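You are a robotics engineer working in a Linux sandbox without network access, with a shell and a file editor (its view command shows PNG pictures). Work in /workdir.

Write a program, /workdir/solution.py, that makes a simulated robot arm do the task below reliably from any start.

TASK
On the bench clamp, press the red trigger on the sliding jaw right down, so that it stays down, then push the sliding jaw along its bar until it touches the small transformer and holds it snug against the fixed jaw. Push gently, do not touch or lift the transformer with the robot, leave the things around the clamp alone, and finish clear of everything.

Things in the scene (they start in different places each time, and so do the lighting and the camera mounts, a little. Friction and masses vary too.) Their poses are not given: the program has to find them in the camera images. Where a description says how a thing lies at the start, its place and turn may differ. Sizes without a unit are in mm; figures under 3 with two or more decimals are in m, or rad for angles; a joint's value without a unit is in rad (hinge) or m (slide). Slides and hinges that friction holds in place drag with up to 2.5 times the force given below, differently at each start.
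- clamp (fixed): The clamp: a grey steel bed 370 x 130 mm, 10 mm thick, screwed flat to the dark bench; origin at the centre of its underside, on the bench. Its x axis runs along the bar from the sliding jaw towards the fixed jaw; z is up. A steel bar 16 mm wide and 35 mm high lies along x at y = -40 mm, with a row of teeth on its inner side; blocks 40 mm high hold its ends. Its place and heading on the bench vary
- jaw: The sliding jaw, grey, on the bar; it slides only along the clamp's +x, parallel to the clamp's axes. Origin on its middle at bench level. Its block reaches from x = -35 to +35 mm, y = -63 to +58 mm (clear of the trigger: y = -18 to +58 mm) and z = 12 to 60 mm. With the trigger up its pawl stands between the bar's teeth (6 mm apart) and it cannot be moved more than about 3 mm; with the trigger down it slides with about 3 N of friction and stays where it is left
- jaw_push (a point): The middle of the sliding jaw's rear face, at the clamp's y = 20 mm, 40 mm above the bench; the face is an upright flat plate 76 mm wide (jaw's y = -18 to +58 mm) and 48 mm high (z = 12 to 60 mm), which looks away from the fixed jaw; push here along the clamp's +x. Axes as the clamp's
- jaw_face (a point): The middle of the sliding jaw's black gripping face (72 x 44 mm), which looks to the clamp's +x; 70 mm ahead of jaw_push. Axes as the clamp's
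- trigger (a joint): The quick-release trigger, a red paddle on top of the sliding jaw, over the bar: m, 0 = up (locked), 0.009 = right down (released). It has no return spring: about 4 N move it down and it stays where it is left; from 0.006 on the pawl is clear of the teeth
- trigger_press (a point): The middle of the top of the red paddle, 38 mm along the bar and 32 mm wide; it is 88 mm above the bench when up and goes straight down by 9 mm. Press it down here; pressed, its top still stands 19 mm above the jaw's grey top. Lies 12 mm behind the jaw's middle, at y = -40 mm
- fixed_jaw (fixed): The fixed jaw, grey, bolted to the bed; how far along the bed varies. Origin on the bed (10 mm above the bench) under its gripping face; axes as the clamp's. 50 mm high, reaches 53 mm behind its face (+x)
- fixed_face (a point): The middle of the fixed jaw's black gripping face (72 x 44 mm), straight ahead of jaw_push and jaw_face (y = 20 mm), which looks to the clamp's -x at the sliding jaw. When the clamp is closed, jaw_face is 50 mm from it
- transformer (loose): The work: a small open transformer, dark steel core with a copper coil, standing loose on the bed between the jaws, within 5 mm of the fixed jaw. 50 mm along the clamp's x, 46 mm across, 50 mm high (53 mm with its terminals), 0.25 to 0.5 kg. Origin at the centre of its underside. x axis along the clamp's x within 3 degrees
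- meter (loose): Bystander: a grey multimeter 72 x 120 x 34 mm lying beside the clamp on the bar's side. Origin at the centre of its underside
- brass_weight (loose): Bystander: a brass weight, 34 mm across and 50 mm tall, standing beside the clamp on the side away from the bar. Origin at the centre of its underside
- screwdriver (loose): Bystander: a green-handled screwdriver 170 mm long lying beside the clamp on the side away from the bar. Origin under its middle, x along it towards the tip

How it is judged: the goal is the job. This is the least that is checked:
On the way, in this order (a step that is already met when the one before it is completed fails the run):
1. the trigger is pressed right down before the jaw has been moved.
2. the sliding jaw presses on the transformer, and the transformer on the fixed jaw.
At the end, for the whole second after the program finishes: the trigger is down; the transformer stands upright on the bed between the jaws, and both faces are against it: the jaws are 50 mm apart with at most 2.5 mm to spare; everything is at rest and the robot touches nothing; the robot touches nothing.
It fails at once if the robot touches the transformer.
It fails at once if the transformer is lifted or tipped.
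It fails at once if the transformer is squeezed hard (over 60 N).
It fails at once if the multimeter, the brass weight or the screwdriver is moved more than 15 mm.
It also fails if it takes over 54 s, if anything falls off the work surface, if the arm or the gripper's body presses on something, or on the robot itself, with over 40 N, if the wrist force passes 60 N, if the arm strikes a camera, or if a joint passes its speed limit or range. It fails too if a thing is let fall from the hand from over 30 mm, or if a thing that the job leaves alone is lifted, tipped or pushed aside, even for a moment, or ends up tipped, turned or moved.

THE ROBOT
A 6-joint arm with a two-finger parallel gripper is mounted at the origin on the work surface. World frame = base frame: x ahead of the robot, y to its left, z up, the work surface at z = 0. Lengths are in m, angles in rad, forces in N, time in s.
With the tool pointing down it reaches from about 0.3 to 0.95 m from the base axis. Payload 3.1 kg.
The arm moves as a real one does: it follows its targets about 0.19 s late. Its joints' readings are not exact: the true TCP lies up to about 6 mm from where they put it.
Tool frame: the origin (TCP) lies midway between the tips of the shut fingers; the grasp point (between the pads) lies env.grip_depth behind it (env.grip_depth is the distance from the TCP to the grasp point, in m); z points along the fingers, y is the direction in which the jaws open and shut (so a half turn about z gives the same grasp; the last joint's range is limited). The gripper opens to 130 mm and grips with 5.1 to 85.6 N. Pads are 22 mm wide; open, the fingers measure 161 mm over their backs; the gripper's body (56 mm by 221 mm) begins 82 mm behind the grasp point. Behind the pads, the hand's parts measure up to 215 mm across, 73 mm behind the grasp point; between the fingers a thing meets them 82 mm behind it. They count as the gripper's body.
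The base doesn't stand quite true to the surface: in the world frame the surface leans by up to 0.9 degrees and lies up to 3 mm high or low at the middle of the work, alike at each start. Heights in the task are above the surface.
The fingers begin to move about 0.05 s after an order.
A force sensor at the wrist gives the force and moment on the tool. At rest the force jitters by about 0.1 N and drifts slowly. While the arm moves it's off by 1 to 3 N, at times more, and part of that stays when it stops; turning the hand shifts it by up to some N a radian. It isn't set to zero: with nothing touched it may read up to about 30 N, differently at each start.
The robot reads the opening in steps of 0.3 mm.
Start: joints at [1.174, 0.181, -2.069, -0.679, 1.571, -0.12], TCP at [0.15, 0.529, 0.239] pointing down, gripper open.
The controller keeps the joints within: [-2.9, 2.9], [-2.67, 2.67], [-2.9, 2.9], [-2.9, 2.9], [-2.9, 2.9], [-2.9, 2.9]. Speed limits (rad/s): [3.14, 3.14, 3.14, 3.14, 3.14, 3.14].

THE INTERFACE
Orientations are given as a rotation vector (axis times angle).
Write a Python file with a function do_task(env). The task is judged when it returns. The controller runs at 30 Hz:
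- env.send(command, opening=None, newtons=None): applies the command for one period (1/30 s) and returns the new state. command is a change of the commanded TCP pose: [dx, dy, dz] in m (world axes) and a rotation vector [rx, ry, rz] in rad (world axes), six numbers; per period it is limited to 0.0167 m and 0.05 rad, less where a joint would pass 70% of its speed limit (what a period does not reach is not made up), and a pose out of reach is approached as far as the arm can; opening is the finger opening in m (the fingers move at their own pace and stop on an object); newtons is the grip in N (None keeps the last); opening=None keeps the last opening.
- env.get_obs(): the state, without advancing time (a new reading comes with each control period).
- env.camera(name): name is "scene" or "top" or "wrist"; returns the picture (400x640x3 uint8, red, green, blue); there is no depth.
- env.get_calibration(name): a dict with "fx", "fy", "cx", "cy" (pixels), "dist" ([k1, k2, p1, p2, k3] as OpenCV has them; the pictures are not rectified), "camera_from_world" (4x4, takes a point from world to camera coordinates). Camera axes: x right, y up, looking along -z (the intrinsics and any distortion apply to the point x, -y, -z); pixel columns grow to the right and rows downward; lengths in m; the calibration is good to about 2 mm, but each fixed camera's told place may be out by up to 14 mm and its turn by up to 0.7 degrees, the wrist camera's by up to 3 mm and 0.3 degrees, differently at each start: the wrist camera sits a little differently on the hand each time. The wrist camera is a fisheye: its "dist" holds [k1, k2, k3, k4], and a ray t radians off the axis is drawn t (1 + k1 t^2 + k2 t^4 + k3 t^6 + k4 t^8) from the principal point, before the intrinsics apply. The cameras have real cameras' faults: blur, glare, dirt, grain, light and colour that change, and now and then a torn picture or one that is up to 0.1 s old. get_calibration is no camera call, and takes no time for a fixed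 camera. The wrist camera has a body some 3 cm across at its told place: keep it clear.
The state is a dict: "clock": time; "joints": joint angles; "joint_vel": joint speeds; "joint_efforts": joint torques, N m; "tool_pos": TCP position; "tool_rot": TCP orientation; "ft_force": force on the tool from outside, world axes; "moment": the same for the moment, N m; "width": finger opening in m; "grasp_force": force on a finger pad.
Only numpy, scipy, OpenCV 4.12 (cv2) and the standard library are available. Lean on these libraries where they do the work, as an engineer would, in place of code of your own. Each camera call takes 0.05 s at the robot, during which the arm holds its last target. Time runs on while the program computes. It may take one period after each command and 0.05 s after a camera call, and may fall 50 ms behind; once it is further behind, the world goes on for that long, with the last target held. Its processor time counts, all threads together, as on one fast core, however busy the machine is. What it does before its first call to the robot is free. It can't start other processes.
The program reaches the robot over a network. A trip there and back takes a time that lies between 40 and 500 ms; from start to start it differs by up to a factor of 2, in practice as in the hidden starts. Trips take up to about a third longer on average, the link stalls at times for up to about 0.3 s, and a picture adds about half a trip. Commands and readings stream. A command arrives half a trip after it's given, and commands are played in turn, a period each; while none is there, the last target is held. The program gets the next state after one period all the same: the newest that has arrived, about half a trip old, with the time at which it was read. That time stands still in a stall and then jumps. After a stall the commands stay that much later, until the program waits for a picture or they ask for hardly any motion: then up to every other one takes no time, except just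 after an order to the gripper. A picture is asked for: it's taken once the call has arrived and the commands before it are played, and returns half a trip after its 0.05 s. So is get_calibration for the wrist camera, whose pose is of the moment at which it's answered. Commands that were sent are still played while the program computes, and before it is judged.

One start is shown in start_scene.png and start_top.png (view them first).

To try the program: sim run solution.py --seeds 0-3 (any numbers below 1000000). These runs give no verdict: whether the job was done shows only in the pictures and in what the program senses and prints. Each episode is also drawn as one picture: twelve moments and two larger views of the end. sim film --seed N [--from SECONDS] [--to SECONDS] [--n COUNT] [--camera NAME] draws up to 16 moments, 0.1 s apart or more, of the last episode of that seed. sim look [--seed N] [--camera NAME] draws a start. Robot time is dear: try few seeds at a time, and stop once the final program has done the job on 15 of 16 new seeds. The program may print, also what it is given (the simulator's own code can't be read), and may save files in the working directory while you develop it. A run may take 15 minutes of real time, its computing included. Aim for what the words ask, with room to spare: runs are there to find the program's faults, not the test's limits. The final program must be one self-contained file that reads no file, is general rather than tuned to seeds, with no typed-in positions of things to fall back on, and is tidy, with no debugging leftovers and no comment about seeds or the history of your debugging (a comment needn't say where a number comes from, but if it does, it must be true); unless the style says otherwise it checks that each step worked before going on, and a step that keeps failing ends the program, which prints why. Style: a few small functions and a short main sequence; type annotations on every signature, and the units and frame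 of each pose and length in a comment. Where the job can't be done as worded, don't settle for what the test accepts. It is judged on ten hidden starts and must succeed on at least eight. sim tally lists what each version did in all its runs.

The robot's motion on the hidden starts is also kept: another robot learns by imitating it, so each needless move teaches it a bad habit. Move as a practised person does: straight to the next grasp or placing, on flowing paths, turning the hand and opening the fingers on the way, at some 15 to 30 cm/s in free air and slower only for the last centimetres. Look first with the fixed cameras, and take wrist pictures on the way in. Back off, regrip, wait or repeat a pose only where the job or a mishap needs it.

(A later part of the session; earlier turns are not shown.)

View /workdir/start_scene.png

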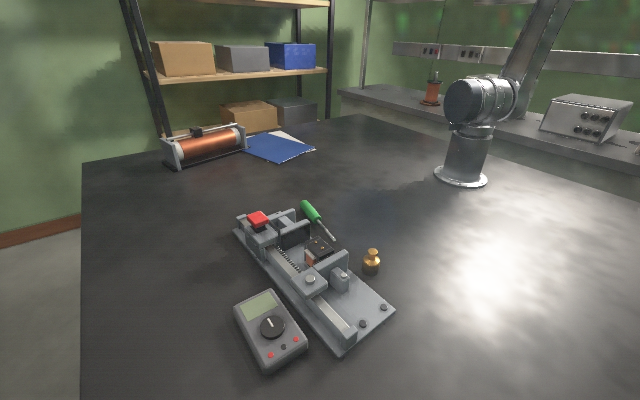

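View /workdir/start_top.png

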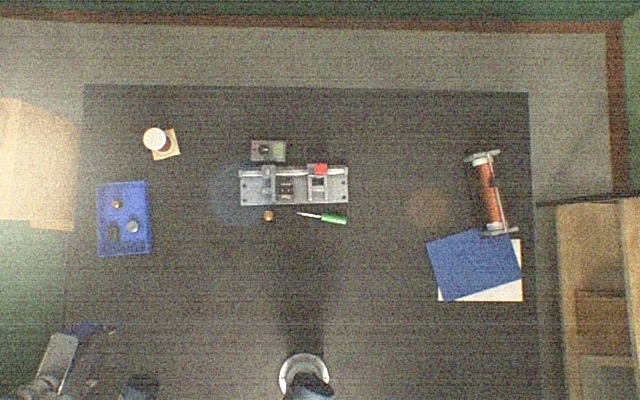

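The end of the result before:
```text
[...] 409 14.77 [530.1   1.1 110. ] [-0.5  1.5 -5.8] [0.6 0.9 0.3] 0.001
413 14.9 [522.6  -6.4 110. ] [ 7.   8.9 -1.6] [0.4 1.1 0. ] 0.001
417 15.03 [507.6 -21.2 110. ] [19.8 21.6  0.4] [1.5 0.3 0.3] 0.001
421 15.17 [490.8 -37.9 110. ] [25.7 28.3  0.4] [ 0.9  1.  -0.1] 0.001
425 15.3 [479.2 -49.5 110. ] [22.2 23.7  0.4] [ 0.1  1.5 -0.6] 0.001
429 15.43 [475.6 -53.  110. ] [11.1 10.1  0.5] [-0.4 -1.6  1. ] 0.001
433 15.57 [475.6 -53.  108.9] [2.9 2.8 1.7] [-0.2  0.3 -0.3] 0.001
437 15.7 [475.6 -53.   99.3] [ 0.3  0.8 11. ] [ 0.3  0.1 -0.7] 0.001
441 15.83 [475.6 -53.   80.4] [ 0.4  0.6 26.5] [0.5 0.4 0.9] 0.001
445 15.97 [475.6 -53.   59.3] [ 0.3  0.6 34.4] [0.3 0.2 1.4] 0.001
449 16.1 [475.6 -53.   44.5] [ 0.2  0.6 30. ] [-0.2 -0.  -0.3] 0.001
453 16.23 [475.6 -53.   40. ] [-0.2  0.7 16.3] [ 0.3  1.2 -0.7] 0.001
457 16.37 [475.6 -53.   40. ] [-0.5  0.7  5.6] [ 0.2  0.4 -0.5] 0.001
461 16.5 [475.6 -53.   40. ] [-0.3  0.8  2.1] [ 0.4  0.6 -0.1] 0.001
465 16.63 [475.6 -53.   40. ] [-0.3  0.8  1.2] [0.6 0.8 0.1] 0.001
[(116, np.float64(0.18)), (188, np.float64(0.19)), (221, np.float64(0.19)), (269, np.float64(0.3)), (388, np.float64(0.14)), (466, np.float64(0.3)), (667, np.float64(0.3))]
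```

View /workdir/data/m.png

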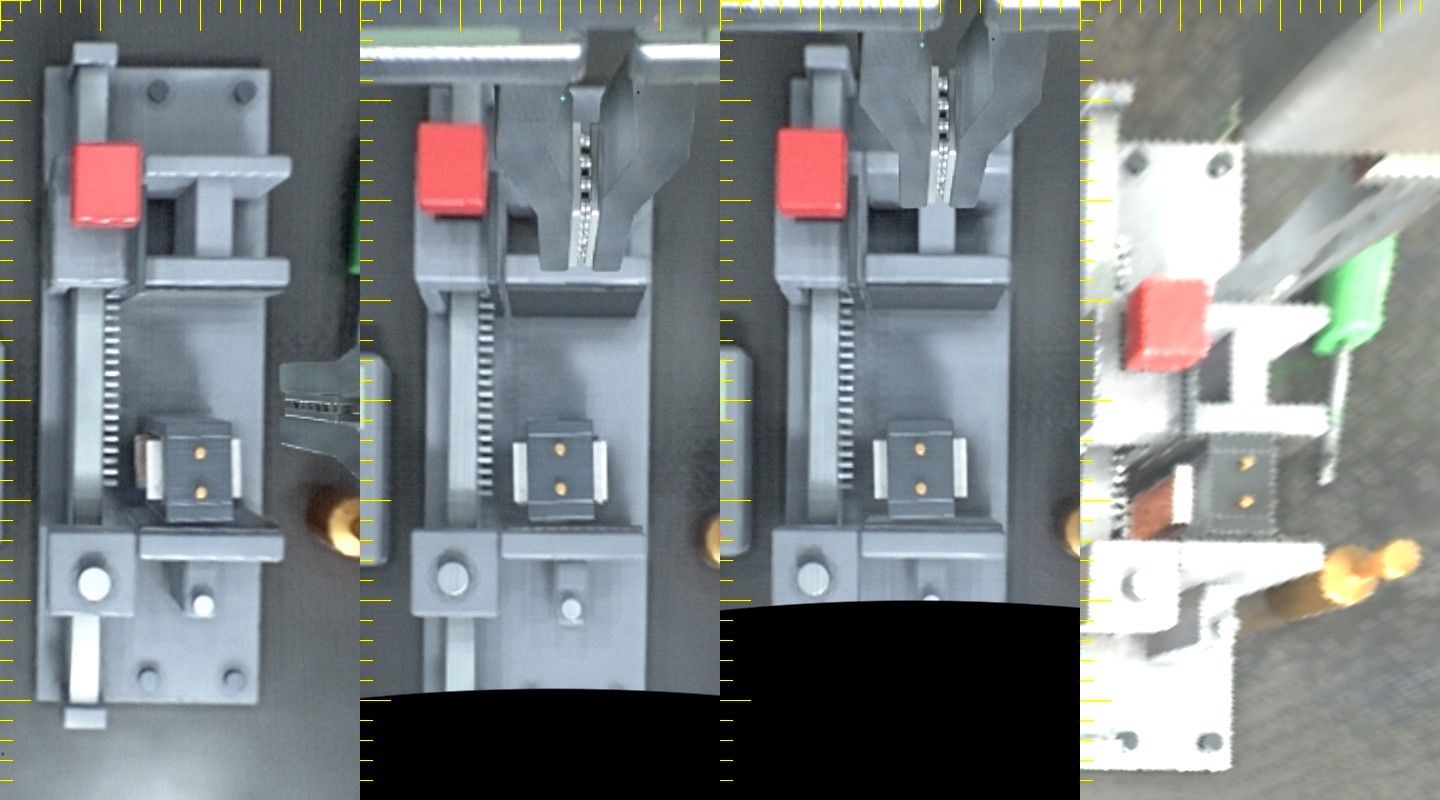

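```bash
cd /workdir; cat > solution.py <<'E'
"""Press the bench clamp's trigger, then push its sliding jaw snug against the transformer.

Units are m, rad, s and N. Positions are in the world frame unless they are said to be in the
trigger frame: origin on the bench under the middle of the red paddle as first seen, axes as the
clamp's (x towards the fixed jaw, z up).
"""
from collections import deque
from typing import Any, NamedTuple

import cv2
import numpy as np
from scipy.interpolate import BPoly
from scipy.spatial.transform import Rotation

Span = tuple[float, float]  # lower and upper bound along one axis, m

# The clamp (m, trigger frame).
PADDLE_SIZE = (0.038, 0.032)  # along x and y
PADDLE_TOP = 0.088  # z with the trigger up
PADDLE_MIDDLE = 0.084  # z of the paddle's outline as a camera sees it
STROKE = 0.009  # the trigger's way down
JAW_TOP = 0.060  # z of the top of both jaws
PUSH_X, PUSH_Y, PUSH_Z = -0.023, 0.060, 0.040  # middle of the sliding jaw's rear face
SHUT_LENGTH = 0.120  # along x, from that face to the fixed face when the clamp is shut
PAD = 0.004  # along x, from the fixed face to the grey plate that carries it
CLAMP_AREA = ((-0.04, 0.18), (-0.03, 0.11))  # x and y spans that the clamp fills

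# The hand, which points down with its x along the clamp's x (m).
REACH_AREA = ((0.30, 0.95), (-0.45, 0.45))  # world x and y spans searched for the clamp
VIEWPOINT = (0.075, 0.030, 0.230)  # TCP, trigger frame: the wrist camera sees both jaws
FINGER_FRONT = 0.011  # from the TCP along the tool's x to the edge of the fingers
HEIGHT_ERROR = 0.010  # most by which a height may be out in the robot's readings
LENGTH_ERROR = 0.009  # most by which the place of the shut jaw may be out

# Motion (s, m/s, m/s^2) and forces (N).
PERIOD = 1 / 30
BRAKE_TIME = 0.3  # a guarded move covers the way left at most in this time
CRUISE, HOP_SPEED, ACCELERATION = 0.28, 0.16, 0.6
PRESS_SPEED, PRESS_CREEP = 0.020, 0.003
PUSH_SPEED, PUSH_CREEP = 0.045, 0.010
GRIP_FORCE = 40.0
TOUCH_FORCE = 2.0  # half of what moves the lightest trigger
PRESS_FORCE = 13.0  # more than the stiffest trigger needs
PUSH_FORCE = 16.0  # more than the jaw and the transformer drag together

TRIES = 3
UP = np.array([0.0, 0.0, 1.0])


class StepFailed(Exception):
    """A step kept failing; the message says why."""


class Frame(NamedTuple):
    """An upright frame on the bench: origin (m, world) and heading (rad about world z)."""

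    origin: np.ndarray
    yaw: float

    def vector(self, x: float, y: float, z: float) -> np.ndarray:
        """A vector given in this frame's axes, in world axes."""
        cos, sin = np.cos(self.yaw), np.sin(self.yaw)
        return np.array([cos * x - sin * y, sin * x + cos * y, z])

    def point(self, x: float, y: float, z: float) -> np.ndarray:
        """A point of this frame, in the world frame (m)."""
        return self.origin + self.vector(x, y, z)


class Picture:
    """One camera picture, as brightness and redness, with its calibration."""

    def __init__(self, env: Any, camera: str) -> None:
        red, green, blue = cv2.split(env.camera(camera).astype(np.float32))
        self.calibration = env.get_calibration(camera)
        self.grey = cv2.GaussianBlur((red + green + blue) / 3, (0, 0), 1.0)
        self.red = red - np.maximum(green, blue) - np.abs(green - blue)  # low for copper and brass

    def plan(self, layer: np.ndarray, frame: Frame, area: tuple[Span, Span], z: float,
             cell: float) -> np.ndarray:
        """The layer seen from straight above at height z: rows along the frame's x, columns
        along its y, `cell` m apart."""
        cal = self.calibration
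        (x0, x1), (y0, y1) = area
        world_from_plan = np.column_stack([np.append(frame.vector(0, cell, 0), 0),
                                           np.append(frame.vector(cell, 0, 0), 0),
                                           np.append(frame.point(x0, y0, z), 1)])
        ray_from_plan = np.diag([1, -1, -1]) @ cal["camera_from_world"][:3] @ world_from_plan
        intrinsics = np.array([[cal["fx"], 0, cal["cx"]], [0, cal["fy"], cal["cy"]], [0, 0, 1]])
        lens = cv2.fisheye if len(cal["dist"]) == 4 else cv2
        size = (round((y1 - y0) / cell) + 1, round((x1 - x0) / cell) + 1)
        maps = lens.initUndistortRectifyMap(intrinsics, cal["dist"], np.linalg.inv(ray_from_plan),
                                            np.eye(3), size, cv2.CV_32FC1)
        return cv2.remap(layer, *maps, cv2.INTER_LINEAR)


def find_paddle(picture: Picture, frame: Frame, area: tuple[Span, Span],
                cell: float) -> tuple[np.ndarray, float]:
    """The best paddle-sized red patch in an area of the frame: the point on the bench under it
    (m, world) and how well it fits the paddle's shape (1 = perfectly)."""
    red = picture.plan(picture.red, frame, area, PADDLE_MIDDLE, cell)
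    red = cv2.blur(red, (3, 3))
    red = np.maximum(red - np.median(red), 0)
    shape = np.ones([round(side / cell) for side in PADDLE_SIZE], np.float32)
    template = np.pad(shape, min(shape.shape) // 3)
    column, row = cv2.minMaxLoc(cv2.matchTemplate(red, template, cv2.TM_CCOEFF))[3]
    patch = red[row:row + template.shape[0], column:column + template.shape[1]]
    fit = cv2.matchTemplate(patch, template, cv2.TM_CCOEFF_NORMED).item()
    middle = np.array([row, column]) + (np.array(template.shape) - 1) / 2
    return frame.point(*(np.array(area)[:, 0] + cell * middle), 0), fit


def find_heading(picture: Picture, origin: np.ndarray, yaws: np.ndarray) -> float:
    """Of the given headings (rad, world), the one along which the long edges of the bed and the
    bar run on from the paddle at `origin` (m, world)."""
    def sharpness(yaw: float) -> float:
        plan = picture.plan(picture.grey, Frame(origin, yaw), CLAMP_AREA, JAW_TOP / 2, 0.002)
        return float(np.square(np.diff(plan.mean(axis=0))).sum())

    return float(max(yaws, key=sharpness))


def find_fixed_face(picture: Picture, clamp: Frame) -> tuple[float, float]:
    """The fixed face's x (m, trigger frame), where the dark transformer and pad give way to the
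    fixed jaw's bright plate, and the contrast there (0 = none, 1 = black to white)."""
    cell, start = 0.001, 0.045
    area = ((start, 0.240), (PUSH_Y - 0.030, PUSH_Y + 0.030))
    plan = picture.plan(picture.grey, clamp, area, JAW_TOP, cell)
    middle, whole = np.median(plan[:, 16:-16], axis=1), plan.mean(axis=1)

    def contrast(row: int) -> float:
        plate = whole[row:row + 9].mean()
        dark = (whole[row - 3:row].mean() + middle[row - 45:row - 10].mean()) / 2
        return float((plate - dark) / (plate + dark + 20))

    row = max(range(50, len(plan) - 9), key=contrast)
    return start + (row - 0.5) * cell - PAD, contrast(row)


class Arm:
    """Streams TCP targets (m, world) and keeps the newest readings."""

    def __init__(self, env: Any) -> None:
        self.env = env
        self.state = env.get_obs()
        self.target = np.array(self.state["tool_pos"])
        self.rotation = Rotation.from_rotvec(self.state["tool_rot"])
        self.speed = 0.0  # of the target, m/s
        self.fresh = True  # False while the link stalls
        self.forces = deque([self.state["ft_force"]], maxlen=9)
        self.bias = self.state["ft_force"]

    @property
    def position(self) -> np.ndarray:
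        """The TCP as last read (m, world)."""
        return self.state["tool_pos"]

    def step(self, move: np.ndarray, turn: np.ndarray = np.zeros(3),
             opening: float | None = None) -> None:
        """One period: shift the target by `move` (m) and turn it by `turn` (rad), world axes."""
        state = self.env.send(np.concatenate([move, turn]), opening, GRIP_FORCE)
        self.fresh = state["clock"] > self.state["clock"]
        self.state = state
        self.forces.append(state["ft_force"])
        self.target = self.target + move
        self.rotation = Rotation.from_rotvec(turn) * self.rotation
        self.speed = float(np.linalg.norm(move)) / PERIOD

    def glide(self, points: list[np.ndarray], yaw: float, speed: float, end_speed: float = 0.0,
              opening: float | None = None) -> None:
        """Follow the Bezier curve that has these control points (m, world) after the present
        target, turning the hand on the way to point down with its x at `yaw` (rad, world)."""
        path = BPoly(np.array([self.target, *points])[:, None], [0, 1])(np.linspace(0, 1, 200))
        arc = np.append(0, np.cumsum(np.linalg.norm(np.diff(path, axis=0), axis=1)))
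        turn = (Rotation.from_euler("xz", [np.pi, yaw]) * self.rotation.inv()).as_rotvec()
        done = 0.0
        while (left := arc[-1] - done) > 1e-6:
            braking = np.sqrt(end_speed ** 2 + ACCELERATION * left)
            stride = min(left, PERIOD * min(speed, braking, self.speed + ACCELERATION * PERIOD))
            done += stride
            goal = np.array([np.interp(done, arc, axis) for axis in path.T])
            self.step(goal - self.target, turn * stride / arc[-1], opening)
            opening = None

    def settle(self) -> None:
        """Hold the target until the arm has caught up with it, for a second at most."""
        for _ in range(30):
            self.step(np.zeros(3))
            if np.linalg.norm(self.position - self.target) < 0.003:
                break

    def advance(self, direction: np.ndarray, stop: np.ndarray, speed: float, creep: float) -> None:
        """One period of a guarded move along a unit vector (world): slows to `creep` before the
        expected `stop` (m, world), and waits while no readings arrive."""
        wanted = np.clip((stop - self.target) @ direction / BRAKE_TIME, creep, speed)
        wanted = min(wanted, self.speed + ACCELERATION * PERIOD) if self.fresh else 0.0
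        self.step(direction * wanted * PERIOD)

    def tare(self) -> None:
        """Take the recent force readings as zero."""
        self.bias = np.median(self.forces, axis=0)

    def load(self, direction: np.ndarray) -> float:
        """The force (N) that opposes motion along a unit vector (world)."""
        return float((self.bias - self.state["ft_force"]) @ direction)


def survey(env: Any) -> Frame:
    """The trigger frame to within a few cm, from the fixed cameras."""
    world = Frame(np.zeros(3), 0.0)
    for _ in range(TRIES):
        pictures = [Picture(env, camera) for camera in ("top", "scene")]
        paddles = [find_paddle(picture, world, REACH_AREA, 0.003) for picture in pictures]
        best = int(np.argmax([fit for _, fit in paddles]))
        place, fit = paddles[best]
        if fit > 0.6:
            yaw = find_heading(pictures[best], place, np.radians(np.arange(-180, 180, 2)))
            agreeing = [other for other, _ in paddles if np.linalg.norm(other - place) < 0.05]
            return Frame(np.mean(agreeing, axis=0), yaw)
    raise StepFailed("the fixed cameras do not show the red trigger")


def inspect(arm: Arm, rough: Frame) -> tuple[Frame, float]:
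    """Go to the viewpoint; from the wrist camera, the trigger frame and the fixed face's x in
    it (m)."""
    view = rough.point(*VIEWPOINT)
    arm.glide([np.append(arm.target[:2], view[2]), view], rough.yaw, CRUISE, opening=0.13)
    arm.settle()
    for _ in range(2 * TRIES):
        picture = Picture(arm.env, "wrist")
        place, fit = find_paddle(picture, rough, ((-0.09, 0.09), (-0.09, 0.09)), 0.001)
        yaws = rough.yaw + np.radians(np.arange(-8, 8.1, 0.5))
        clamp = Frame(place, find_heading(picture, place, yaws))
        fixed_x, contrast = find_fixed_face(picture, clamp)
        if fit > 0.8 and contrast > 0.05:
            return clamp, fixed_x
    raise StepFailed("the wrist camera does not show the trigger and the fixed jaw")


def press_trigger(arm: Arm, clamp: Frame, stroke: float) -> bool:
    """Press the paddle with the shut fingertips; True if it gave way by about `stroke` (m) and
    then stood firm."""
    above = clamp.point(0, 0, PADDLE_TOP + HEIGHT_ERROR)
    arm.glide([above + 0.04 * UP, above], clamp.yaw, CRUISE, PRESS_SPEED, opening=0.0)
    arm.tare()
    free = arm.position  # where the fingers last touched nothing
    while (load := arm.load(-UP)) < PRESS_FORCE:
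        if arm.position[2] < PADDLE_TOP - STROKE - HEIGHT_ERROR:
            return False
        if load < TOUCH_FORCE:
            free = arm.position
            arm.tare()
        arm.advance(-UP, free - stroke * UP, PRESS_SPEED, PRESS_CREEP)
    return free[2] - arm.position[2] > stroke - 0.003


def hop_behind_jaw(arm: Arm, clamp: Frame) -> None:
    """From the pressed paddle, arc over to the sliding jaw's rear face, arriving along +x."""
    z = PUSH_Z + arm.position[2] - (PADDLE_TOP - STROKE)  # the paddle gives the true height
    x = PUSH_X - FINGER_FRONT
    arm.glide([arm.target + 0.04 * UP, clamp.point(x - 0.022, PUSH_Y, z + 0.075),
               clamp.point(x - 0.024, PUSH_Y, z), clamp.point(x - 0.008, PUSH_Y, z)],
              clamp.yaw, HOP_SPEED, PUSH_SPEED / 2)


def push_jaw(arm: Arm, clamp: Frame, fixed_x: float) -> bool:
    """Slide the jaw until it stands firm; True if it does so where the clamp is shut."""
    ahead = clamp.vector(1, 0, 0)
    shut = clamp.point(fixed_x - SHUT_LENGTH - FINGER_FRONT, PUSH_Y, PUSH_Z)
    while arm.load(ahead) < PUSH_FORCE:
        if (arm.position - shut) @ ahead > LENGTH_ERROR:
            return False
        arm.advance(ahead, shut, PUSH_SPEED, PUSH_CREEP)
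    return (shut - arm.position) @ ahead < LENGTH_ERROR


def release_jaw(arm: Arm, rough: Frame) -> tuple[Frame, float]:
    """Press the trigger right down; returns what `inspect` found."""
    for stroke in [STROKE] + [0.0] * (TRIES - 1):  # after a try it may be partly down
        clamp, fixed_x = inspect(arm, rough)
        if press_trigger(arm, clamp, stroke):
            return clamp, fixed_x
        rough = clamp
    raise StepFailed("the trigger does not go down to its stop")


def shut_jaw(arm: Arm, clamp: Frame, fixed_x: float) -> None:
    """Push the released jaw snug against the transformer."""
    hop_behind_jaw(arm, clamp)
    for _ in range(TRIES):
        if push_jaw(arm, clamp, fixed_x):
            return
        arm.glide([arm.target + clamp.vector(-0.015, 0, 0)], clamp.yaw, PUSH_SPEED)
        arm.settle()
    raise StepFailed("the jaw does not come to a stop against the transformer")


def withdraw(arm: Arm, clamp: Frame) -> None:
    """Back off along the bar and rise clear of the clamp in one curve."""
    back = arm.target + clamp.vector(-0.025, 0, 0)
    arm.glide([back, back + 0.02 * UP, back + 0.11 * UP], clamp.yaw, CRUISE)
    arm.settle()


def do_task(env: Any) -> None:
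    """Find the clamp, press its trigger, shut its jaw and withdraw."""
    arm = Arm(env)
    try:
        clamp, fixed_x = release_jaw(arm, survey(env))
        shut_jaw(arm, clamp, fixed_x)
        withdraw(arm, clamp)
        print("Done: the trigger is down and the jaw is snug.")
    except StepFailed as failure:
        print(f"Stopped: {failure}.")
E
for s in $(seq 20 49); do sim look --seed $s --camera top; sim look --seed $s --camera scene; done | awk '{print $2}' > data/looks.txt
cat > dev/off.py <<'E'
import sys,pickle,glob,time,numpy as np,cv2
sys.path.insert(0,'.')
import solution as S
class E:
    def __init__(s,im,cal): s.im,s.cal=im,cal
    def camera(s,n): return s.im
    def get_calibration(s,n): return s.cal
def pic(im,cal): return S.Picture(E(im,cal),'')
if __name__=="__main__":
    d=pickle.load(open(sorted(glob.glob('data/g_*'))[0],'rb'))
    L=open('data/looks.txt').read().split()
    pairs=list(zip(L[::2],L[1::2]))+[(f'pics/look_{i}.png',None) for i in range(5,17)]
    tiles=[]
    for k,pr in enumerate(pairs):
        s=f'{k:2d} '
        for n,f in zip(('top','scene'),pr):
            if f is None: continue
            im=cv2.imread(f)[...,::-1].copy(); t=time.time(); p=pic(im,d[n+'_cal'])
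            o,fit=S.find_paddle(p,S.Frame(np.zeros(3),0),S.REACH_AREA,.003); y=S.find_heading(p,o,np.radians(np.arange(-180,180,2)))
            s+=f'{n} {o[0]:.3f} {o[1]:6.3f} fit {fit:.2f} yaw {np.degrees(y):4.0f} t {time.time()-t:.3f} | '
            tiles.append(p.plan(im,S.Frame(o,y),((-.1,.3),(-.08,.16)),.06,.002)[...,::-1])
        print(s)
    tiles+=[tiles[0]*0]*(-len(tiles)%14)
    cv2.imwrite('data/m.png',np.vstack([np.hstack(tiles[i:i+14]) for i in range(0,len(tiles),14)]))
E
python3 dev/off.py
```

View /workdir/data/m.png

```text
 0 top 0.606 -0.153 fit 0.84 yaw   90 t 0.115 | scene 0.567 -0.171 fit 0.76 yaw   92 t 0.102 | 
 1 top 0.654 -0.060 fit 0.82 yaw   76 t 0.044 | scene 0.642 -0.093 fit 0.78 yaw   78 t 0.034 | 
 2 top 0.534 -0.129 fit 0.85 yaw   98 t 0.034 | scene 0.534 -0.057 fit 0.64 yaw   98 t 0.033 | 
 3 top 0.684 -0.159 fit 0.81 yaw   74 t 0.034 | scene 0.684 -0.117 fit 0.76 yaw   78 t 0.035 | 
 4 top 0.537  0.006 fit 0.83 yaw   82 t 0.034 | scene 0.519  0.045 fit 0.80 yaw   84 t 0.037 | 
 5 top 0.630 -0.276 fit 0.82 yaw   86 t 0.037 | scene 0.606 -0.240 fit 0.70 yaw   76 t 0.036 | 
 6 top 0.672 -0.183 fit 0.82 yaw   96 t 0.034 | scene 0.669 -0.132 fit 0.77 yaw  100 t 0.035 | 
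 7 top 0.540 -0.030 fit 0.85 yaw   82 t 0.036 | scene 0.531  0.021 fit 0.68 yaw   86 t 0.037 | 
 8 top 0.678  0.012 fit 0.81 yaw   74 t 0.036 | scene 0.699  0.027 fit 0.73 yaw   76 t 0.035 | 
 9 top 0.597 -0.120 fit 0.81 yaw   82 t 0.038 | scene 0.597 -0.051 fit 0.79 yaw   84 t 0.037 | 
10 top 0.690  0.006 fit 0.85 yaw   96 t 0.034 | scene 0.708  0.030 fit 0.70 yaw   96 t 0.034 | 
11 top 0.633 -0.213 fit 0.80 yaw   88 t 0.037 | scene 0.663 -0.222 fit 0.74 yaw   82 t 0.035 | 
12 top 0.522 -0.201 fit 0.82 yaw   84 t 0.034 | scene 0.480 -0.195 fit 0.70 yaw   86 t 0.034 | 
13 top 0.588 -0.150 fit 0.81 yaw   94 t 0.033 | scene 0.561 -0.087 fit 0.80 yaw   96 t 0.033 | 
14 top 0.618 -0.081 fit 0.83 yaw   94 t 0.036 | scene 0.585 -0.084 fit 0.80 yaw   92 t 0.033 | 
15 top 0.531 -0.075 fit 0.82 yaw  106 t 0.033 | scene 0.525 -0.066 fit 0.77 yaw   96 t 0.033 | 
16 top 0.570 -0.114 fit 0.83 yaw   86 t 0.033 | scene 0.591 -0.108 fit 0.75 yaw   92 t 0.034 | 
17 top 0.636 -0.216 fit 0.80 yaw   82 t 0.034 | scene 0.657 -0.168 fit 0.75 yaw   74 t 0.034 | 
18 top 0.648 -0.081 fit 0.82 yaw   94 t 0.036 | scene 0.627 -0.063 fit 0.75 yaw   98 t 0.036 | 
19 top 0.672 -0.090 fit 0.84 yaw   80 t 0.036 | scene 0.684 -0.084 fit 0.77 yaw   86 t 0.033 | 
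20 top 0.690 -0.072 fit 0.82 yaw   84 t 0.033 | scene 0.678 -0.051 fit 0.78 yaw   84 t 0.034 | 
21 top 0.597 -0.096 fit 0.83 yaw   92 t 0.033 | scene 0.576 -0.105 fit 0.78 yaw   92 t 0.034 | 
22 top 0.642 -0.225 fit 0.82 yaw   94 t 0.035 | scene 0.585 -0.240 fit 0.67 yaw   92 t 0.033 | 
23 top 0.693  0.006 fit 0.82 yaw  104 t 0.033 | scene 0.684  0.033 fit 0.79 yaw  108 t 0.035 | 
24 top 0.687 -0.201 fit 0.83 yaw  108 t 0.033 | scene 0.705 -0.159 fit 0.73 yaw  108 t 0.035 | 
25 top 0.612 -0.192 fit 0.79 yaw  102 t 0.033 | scene 0.597 -0.141 fit 0.76 yaw  100 t 0.036 | 
26 top 0.660 -0.084 fit 0.83 yaw   94 t 0.034 | scene 0.615 -0.063 fit 0.76 yaw   92 t 0.033 | 
27 top 0.651 -0.153 fit 0.82 yaw   88 t 0.033 | scene 0.636 -0.147 fit 0.79 yaw   78 t 0.036 | 
28 top 0.597  0.006 fit 0.82 yaw   94 t 0.034 | scene 0.573  0.042 fit 0.81 yaw   98 t 0.033 | 
29 top 0.699 -0.060 fit 0.83 yaw   96 t 0.033 | scene 0.684 -0.048 fit 0.74 yaw   92 t 0.036 | 
30 top 0.567 -0.075 fit 0.81 yaw   74 t 0.034 | 
31 top 0.609 -0.105 fit 0.82 yaw   90 t 0.033 | 
32 top 0.600 -0.012 fit 0.81 yaw   74 t 0.034 | 
33 top 0.624  0.006 fit 0.83 yaw   90 t 0.033 | 
34 top 0.540  0.003 fit 0.82 yaw   86 t 0.036 | 
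35 top 0.612 -0.132 fit 0.82 yaw   92 t 0.036 | 
36 top 0.594 -0.054 fit 0.83 yaw   98 t 0.036 | 
37 top 0.522 -0.057 fit 0.80 yaw   90 t 0.035 | 
38 top 0.579 -0.105 fit 0.81 yaw   76 t 0.033 | 
39 top 0.495 -0.078 fit 0.78 yaw   74 t 0.036 | 
40 top 0.612  0.009 fit 0.81 yaw   78 t 0.037 | 
41 top 0.507 -0.081 fit 0.84 yaw   82 t 0.034 |
```

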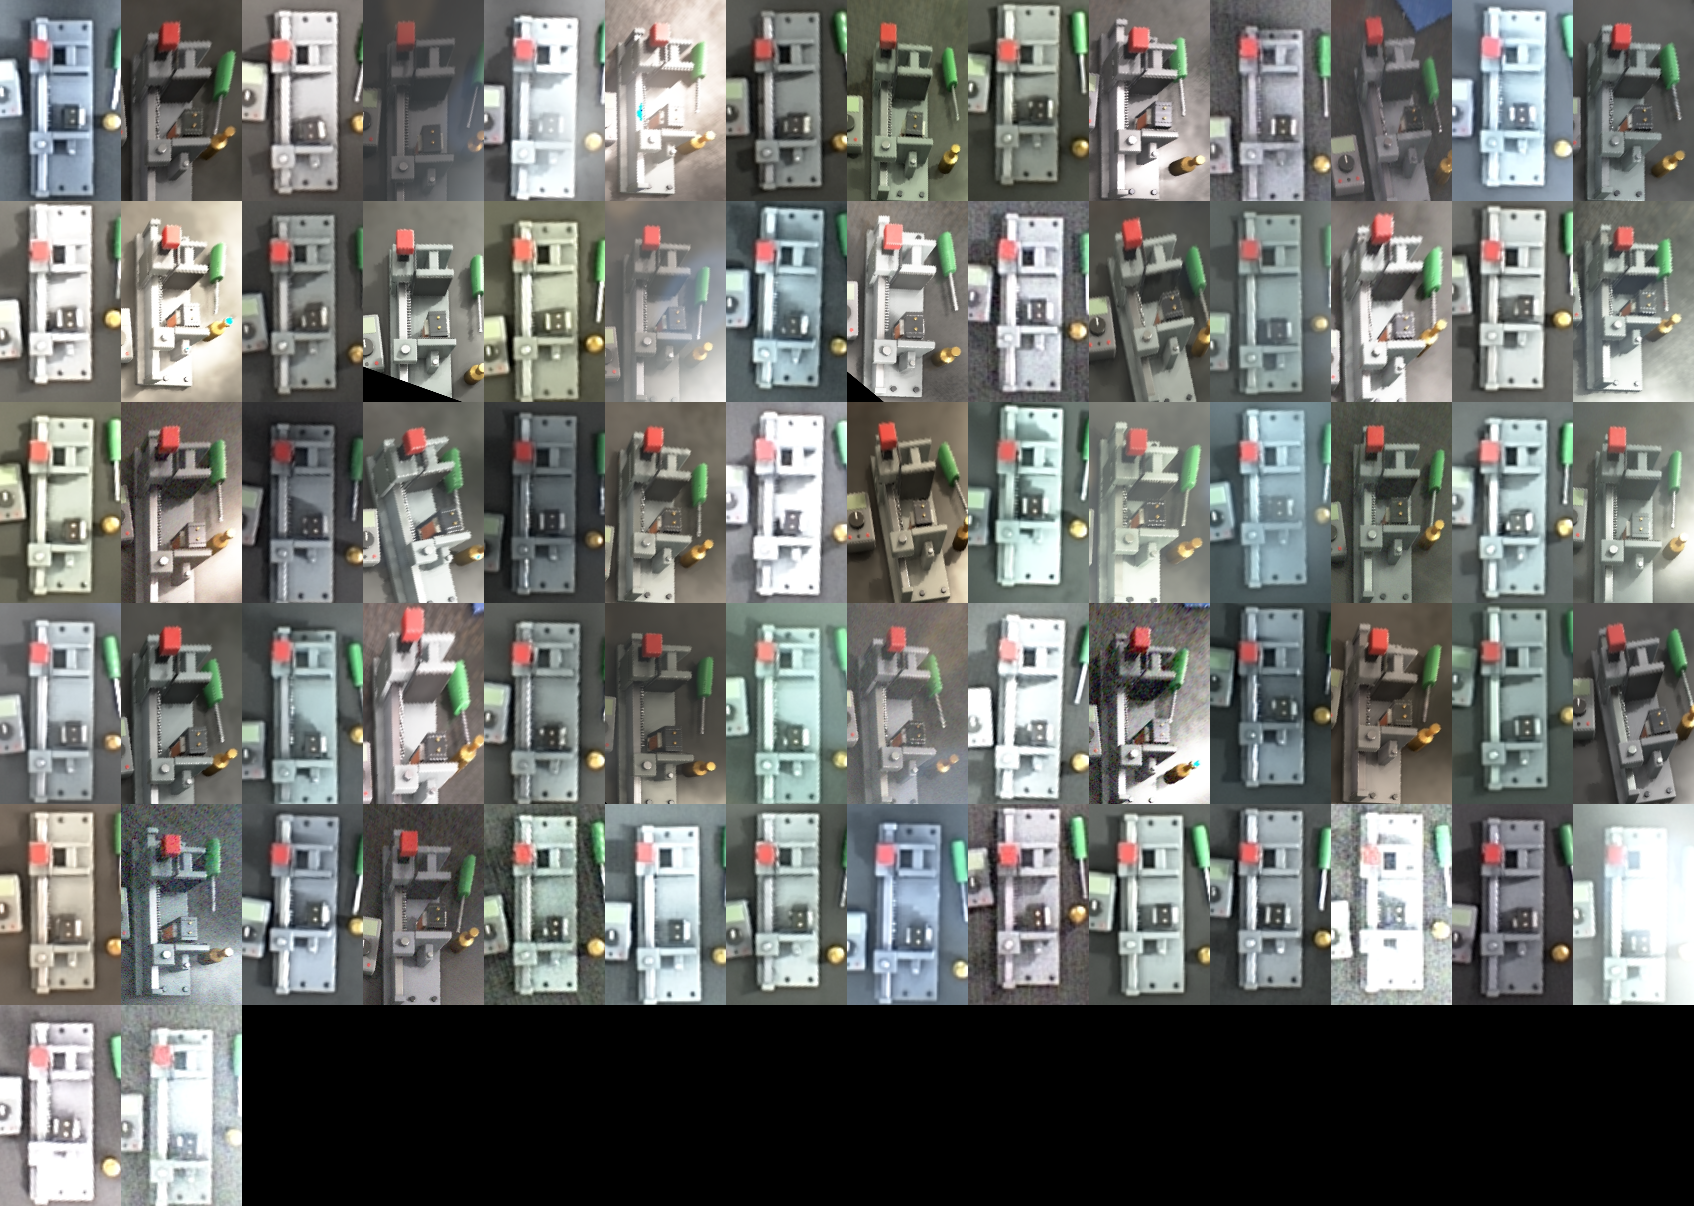

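```bash
cd /workdir; python3 - <<'E'
s=open('solution.py').read()
a=s.index('def survey'); b=s.index('def inspect')
s=s[:a]+'''def survey(env: Any) -> Frame:
    """The trigger frame to within a few cm, from the first fixed camera that shows it well."""
    for camera in ("top", "scene") * TRIES:
        picture = Picture(env, camera)
        place, fit = find_paddle(picture, Frame(np.zeros(3), 0.0), REACH_AREA, 0.003)
        if fit > 0.6:
            return Frame(place, find_heading(picture, place, np.radians(np.arange(-180, 180, 2))))
    raise StepFailed("the fixed cameras do not show the red trigger")


'''+s[b:]
s=s.replace("np.arange(-8, 8.1, 0.5)","np.arange(-14, 14.1, 0.5)")
open('solution.py','w').write(s)
E
cat > dev/tail.py <<'E'

import pickle, time
_LOG={"steps":[],"pics":[],"ev":[]}; _TAG=["-"]
class _Env:
    def __init__(s,e): s.e=e; s.o=e.get_obs(); s.p=np.array(s.o["tool_pos"])
    def get_obs(s): return s.e.get_obs()
    def send(s,c,opening=None,newtons=None):
        s.o=s.e.send(c,opening,newtons); s.p=s.p+c[:3]; _LOG["steps"].append((s.p,s.o,_TAG[0])); return s.o
    def camera(s,n): s.im=s.e.camera(n); return s.im
    def get_calibration(s,n):
        c=s.e.get_calibration(n); _LOG["pics"].append((n,s.im,c,s.e.get_obs())); return c
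def _wrap(n):
    f=globals()[n]
    def g(*a):
        old=_TAG[0]; _TAG[0]=n; r=f(*a); _TAG[0]=old
        _LOG["ev"].append((n,len(_LOG["steps"]),[tuple(x) if isinstance(x,Frame) else x for x in (r if type(r) is tuple else [r])])); return r
    globals()[n]=g
for _n in "survey inspect press_trigger hop_behind_jaw push_jaw withdraw find_paddle find_fixed_face".split(): _wrap(_n)
_do=do_task
def do_task(env):
    e=_Env(env); _do(e); print("t",round(e.o["clock"],1))
    a=Arm(e); e.camera("wrist"); e.get_calibration("wrist")
    fn="/workdir/data/r_%d.pkl"%(time.time()*1000%1e9); pickle.dump(_LOG,open(fn,"wb")); print(fn)
E
cat > dev/an.py <<'E'
import sys,pickle,numpy as np,cv2
sys.path[:0]=['.','dev']
import solution as S
from off import pic
np.set_printoptions(precision=1,suppress=True,linewidth=200)
rows=[]
for f in sys.argv[1:]:
    L=pickle.load(open(f,'rb')); st=L['steps']; ev=L['ev']
    P=np.array([s[1]['tool_pos'] for s in st]); F=np.array([s[1]['ft_force'] for s in st]); T=np.array([s[1]['clock'] for s in st])
    g=lambda n:[e for e in ev if e[0]==n]
    try:
        ro=S.Frame(*g('survey')[0][2][0]); i0=g('inspect')[-1][1]; c,fx=g('inspect')[-1][2]; c=S.Frame(*c); ex=c.vector(1,0,0); ey=c.vector(0,1,0)
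        i1=g('press_trigger')[-1][1]; i2=g('hop_behind_jaw')[-1][1]; i3=g('push_jaw')[-1][1]
        f0=F[i0-3:i0].mean(0); D=F-f0; X=(P-c.origin)@ex
        k=i1-1
        while D[k,2]>2.5: k-=1
        j=i3-25
        while -D[j]@ex>1.5 and j>i2-10: j-=1
        print(f[-13:-4],f"at {c.origin[:2]*1000} yaw {np.degrees(c.yaw):.1f} rough {(ro.origin-c.origin)[:2]*1000} {np.degrees(ro.yaw-c.yaw):.1f} fit {[round(e[2][1],2) for e in g('find_paddle')]} fixed {fx*1000:.0f} c {[round(e[2][1],2) for e in g('find_fixed_face')]}"
          f"\n     top {P[k,2]*1000:.1f} stroke {(P[k,2]-P[i1:i1+8,2].min())*1000:.1f} drag {np.median(D[k+3:k+12,2]):.1f} peak {np.linalg.norm(D[i0:i2],axis=1).max():.0f} | touch {X[j]*1000:.1f} drag {-np.median(D[i2+20:i2+35]@ex):.1f} end-exp {(X[i3-1]-(fx-S.SHUT_LENGTH-S.FINGER_FRONT))*1000:.1f} peak {np.linalg.norm(D[i2:],axis=1).max():.0f} | t {T[[i0-1,i1,i2,i3,-1]]} tries {len(g('press_trigger'))},{len(g('push_jaw'))} stalls {np.sort(np.diff(T[i0+1:]))[-2:]*1000}")
    except Exception as e: print(f,'ERR',e,[(e[0],e[2]) for e in ev])
    w=[p for p in L['pics'] if p[0]=='wrist']
    rows.append(np.hstack([w[0][1][:,140:500],w[-1][1][:,140:500]])[...,::-1])
rows+=[rows[0]*0]*(-len(rows)%2)
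cv2.imwrite('data/m.png',np.vstack([np.hstack(rows[i:i+2]) for i in range(0,len(rows),2)]))
E
cat solution.py dev/tail.py > dev/logged.py; sim run dev/logged.py --seeds 0,2,3,11 2>&1 || sim run dev/logged.py --seeds 2-4;  python3 dev/an.py data/r_*
```

View /workdir/data/m.png

```text
seed 0: ran (14.85 s, 0.05 s of it while the program computed)
  peaks (forces smoothed over 0.04 s; joint_speed as a share of its limit): {'wrist_N': 23.4, 'joint_speed': 0.2}
  printed:
    Done: the trigger is down and the jaw is snug.
    t 13.4
    /workdir/data/r_220958334.pkl
seed 2: ran (14.54 s)
  peaks (forces smoothed over 0.04 s; joint_speed as a share of its limit): {'wrist_N': 23.25, 'joint_speed': 0.21}
  printed:
    Done: the trigger is down and the jaw is snug.
    t 13.0
    /workdir/data/r_220956679.pkl
seed 3: ran (14.77 s)
  peaks (forces smoothed over 0.04 s; joint_speed as a share of its limit): {'wrist_N': 20.97, 'joint_speed': 0.25}
  printed:
    Done: the trigger is down and the jaw is snug.
    t 13.3
    /workdir/data/r_220958222.pkl
seed 11: ran (14.9 s)
  peaks (forces smoothed over 0.04 s; joint_speed as a share of its limit): {'wrist_N': 21.46, 'joint_speed': 0.27}
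  printed:
    Done: the trigger is down and the jaw is snug.
    t 13.4
    /workdir/data/r_220957562.pkl
seed 0 drawn, picture: /workdir/pics/film_7_0.png
seed 2 drawn, picture: /workdir/pics/film_7_2.png
seed 3 drawn, picture: /workdir/pics/film_7_3.png
seed 11 drawn, picture: /workdir/pics/film_7_11.png
4 run
220956679 at [560.5 -77.6] yaw 75.5 rough [12.5  2.6] 0.5 fit [0.81, 0.94] fixed 174 c [0.26]
     top 84.8 stroke 9.2 drag 3.5 peak 20 | touch -34.9 drag 2.7 end-exp 4.4 peak 23 | t [ 3.3  7.4  8.5 11.8 13. ] tries 1,1 stalls [33.4 33.4]
220957562 at [487.3 -56.1] yaw 73.5 rough [-13.3  -0.9] 0.5 fit [0.78, 0.95] fixed 202 c [0.34]
     top 85.1 stroke 9.3 drag 4.2 peak 20 | touch -32.5 drag 3.7 end-exp 6.4 peak 22 | t [ 3.1  7.1  8.2 12.3 13.4] tries 1,1 stalls [41.7 41.7]
220958222 at [583.8 -77.8] yaw 92.5 rough [ 4.2 -9.2] 1.5 fit [0.83, 0.94] fixed 186 c [0.31]
     top 85.1 stroke 9.6 drag 3.5 peak 18 | touch -35.9 drag 2.9 end-exp 3.1 peak 21 | t [ 3.3  7.5  8.6 12.1 13.3] tries 1,1 stalls [ 58.3 100. ]
220958334 at [621.3 -71.9] yaw 74.0 rough [ 5.7 -0.1] 0.0 fit [0.83, 0.82] fixed 172 c [0.11]
     top 84.8 stroke 9.5 drag 3.8 peak 19 | touch -35.8 drag 3.0 end-exp 4.0 peak 23 | t [ 3.5  7.7  8.8 12.1 13.4] tries 1,1 stalls [41.7 91.7]
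```

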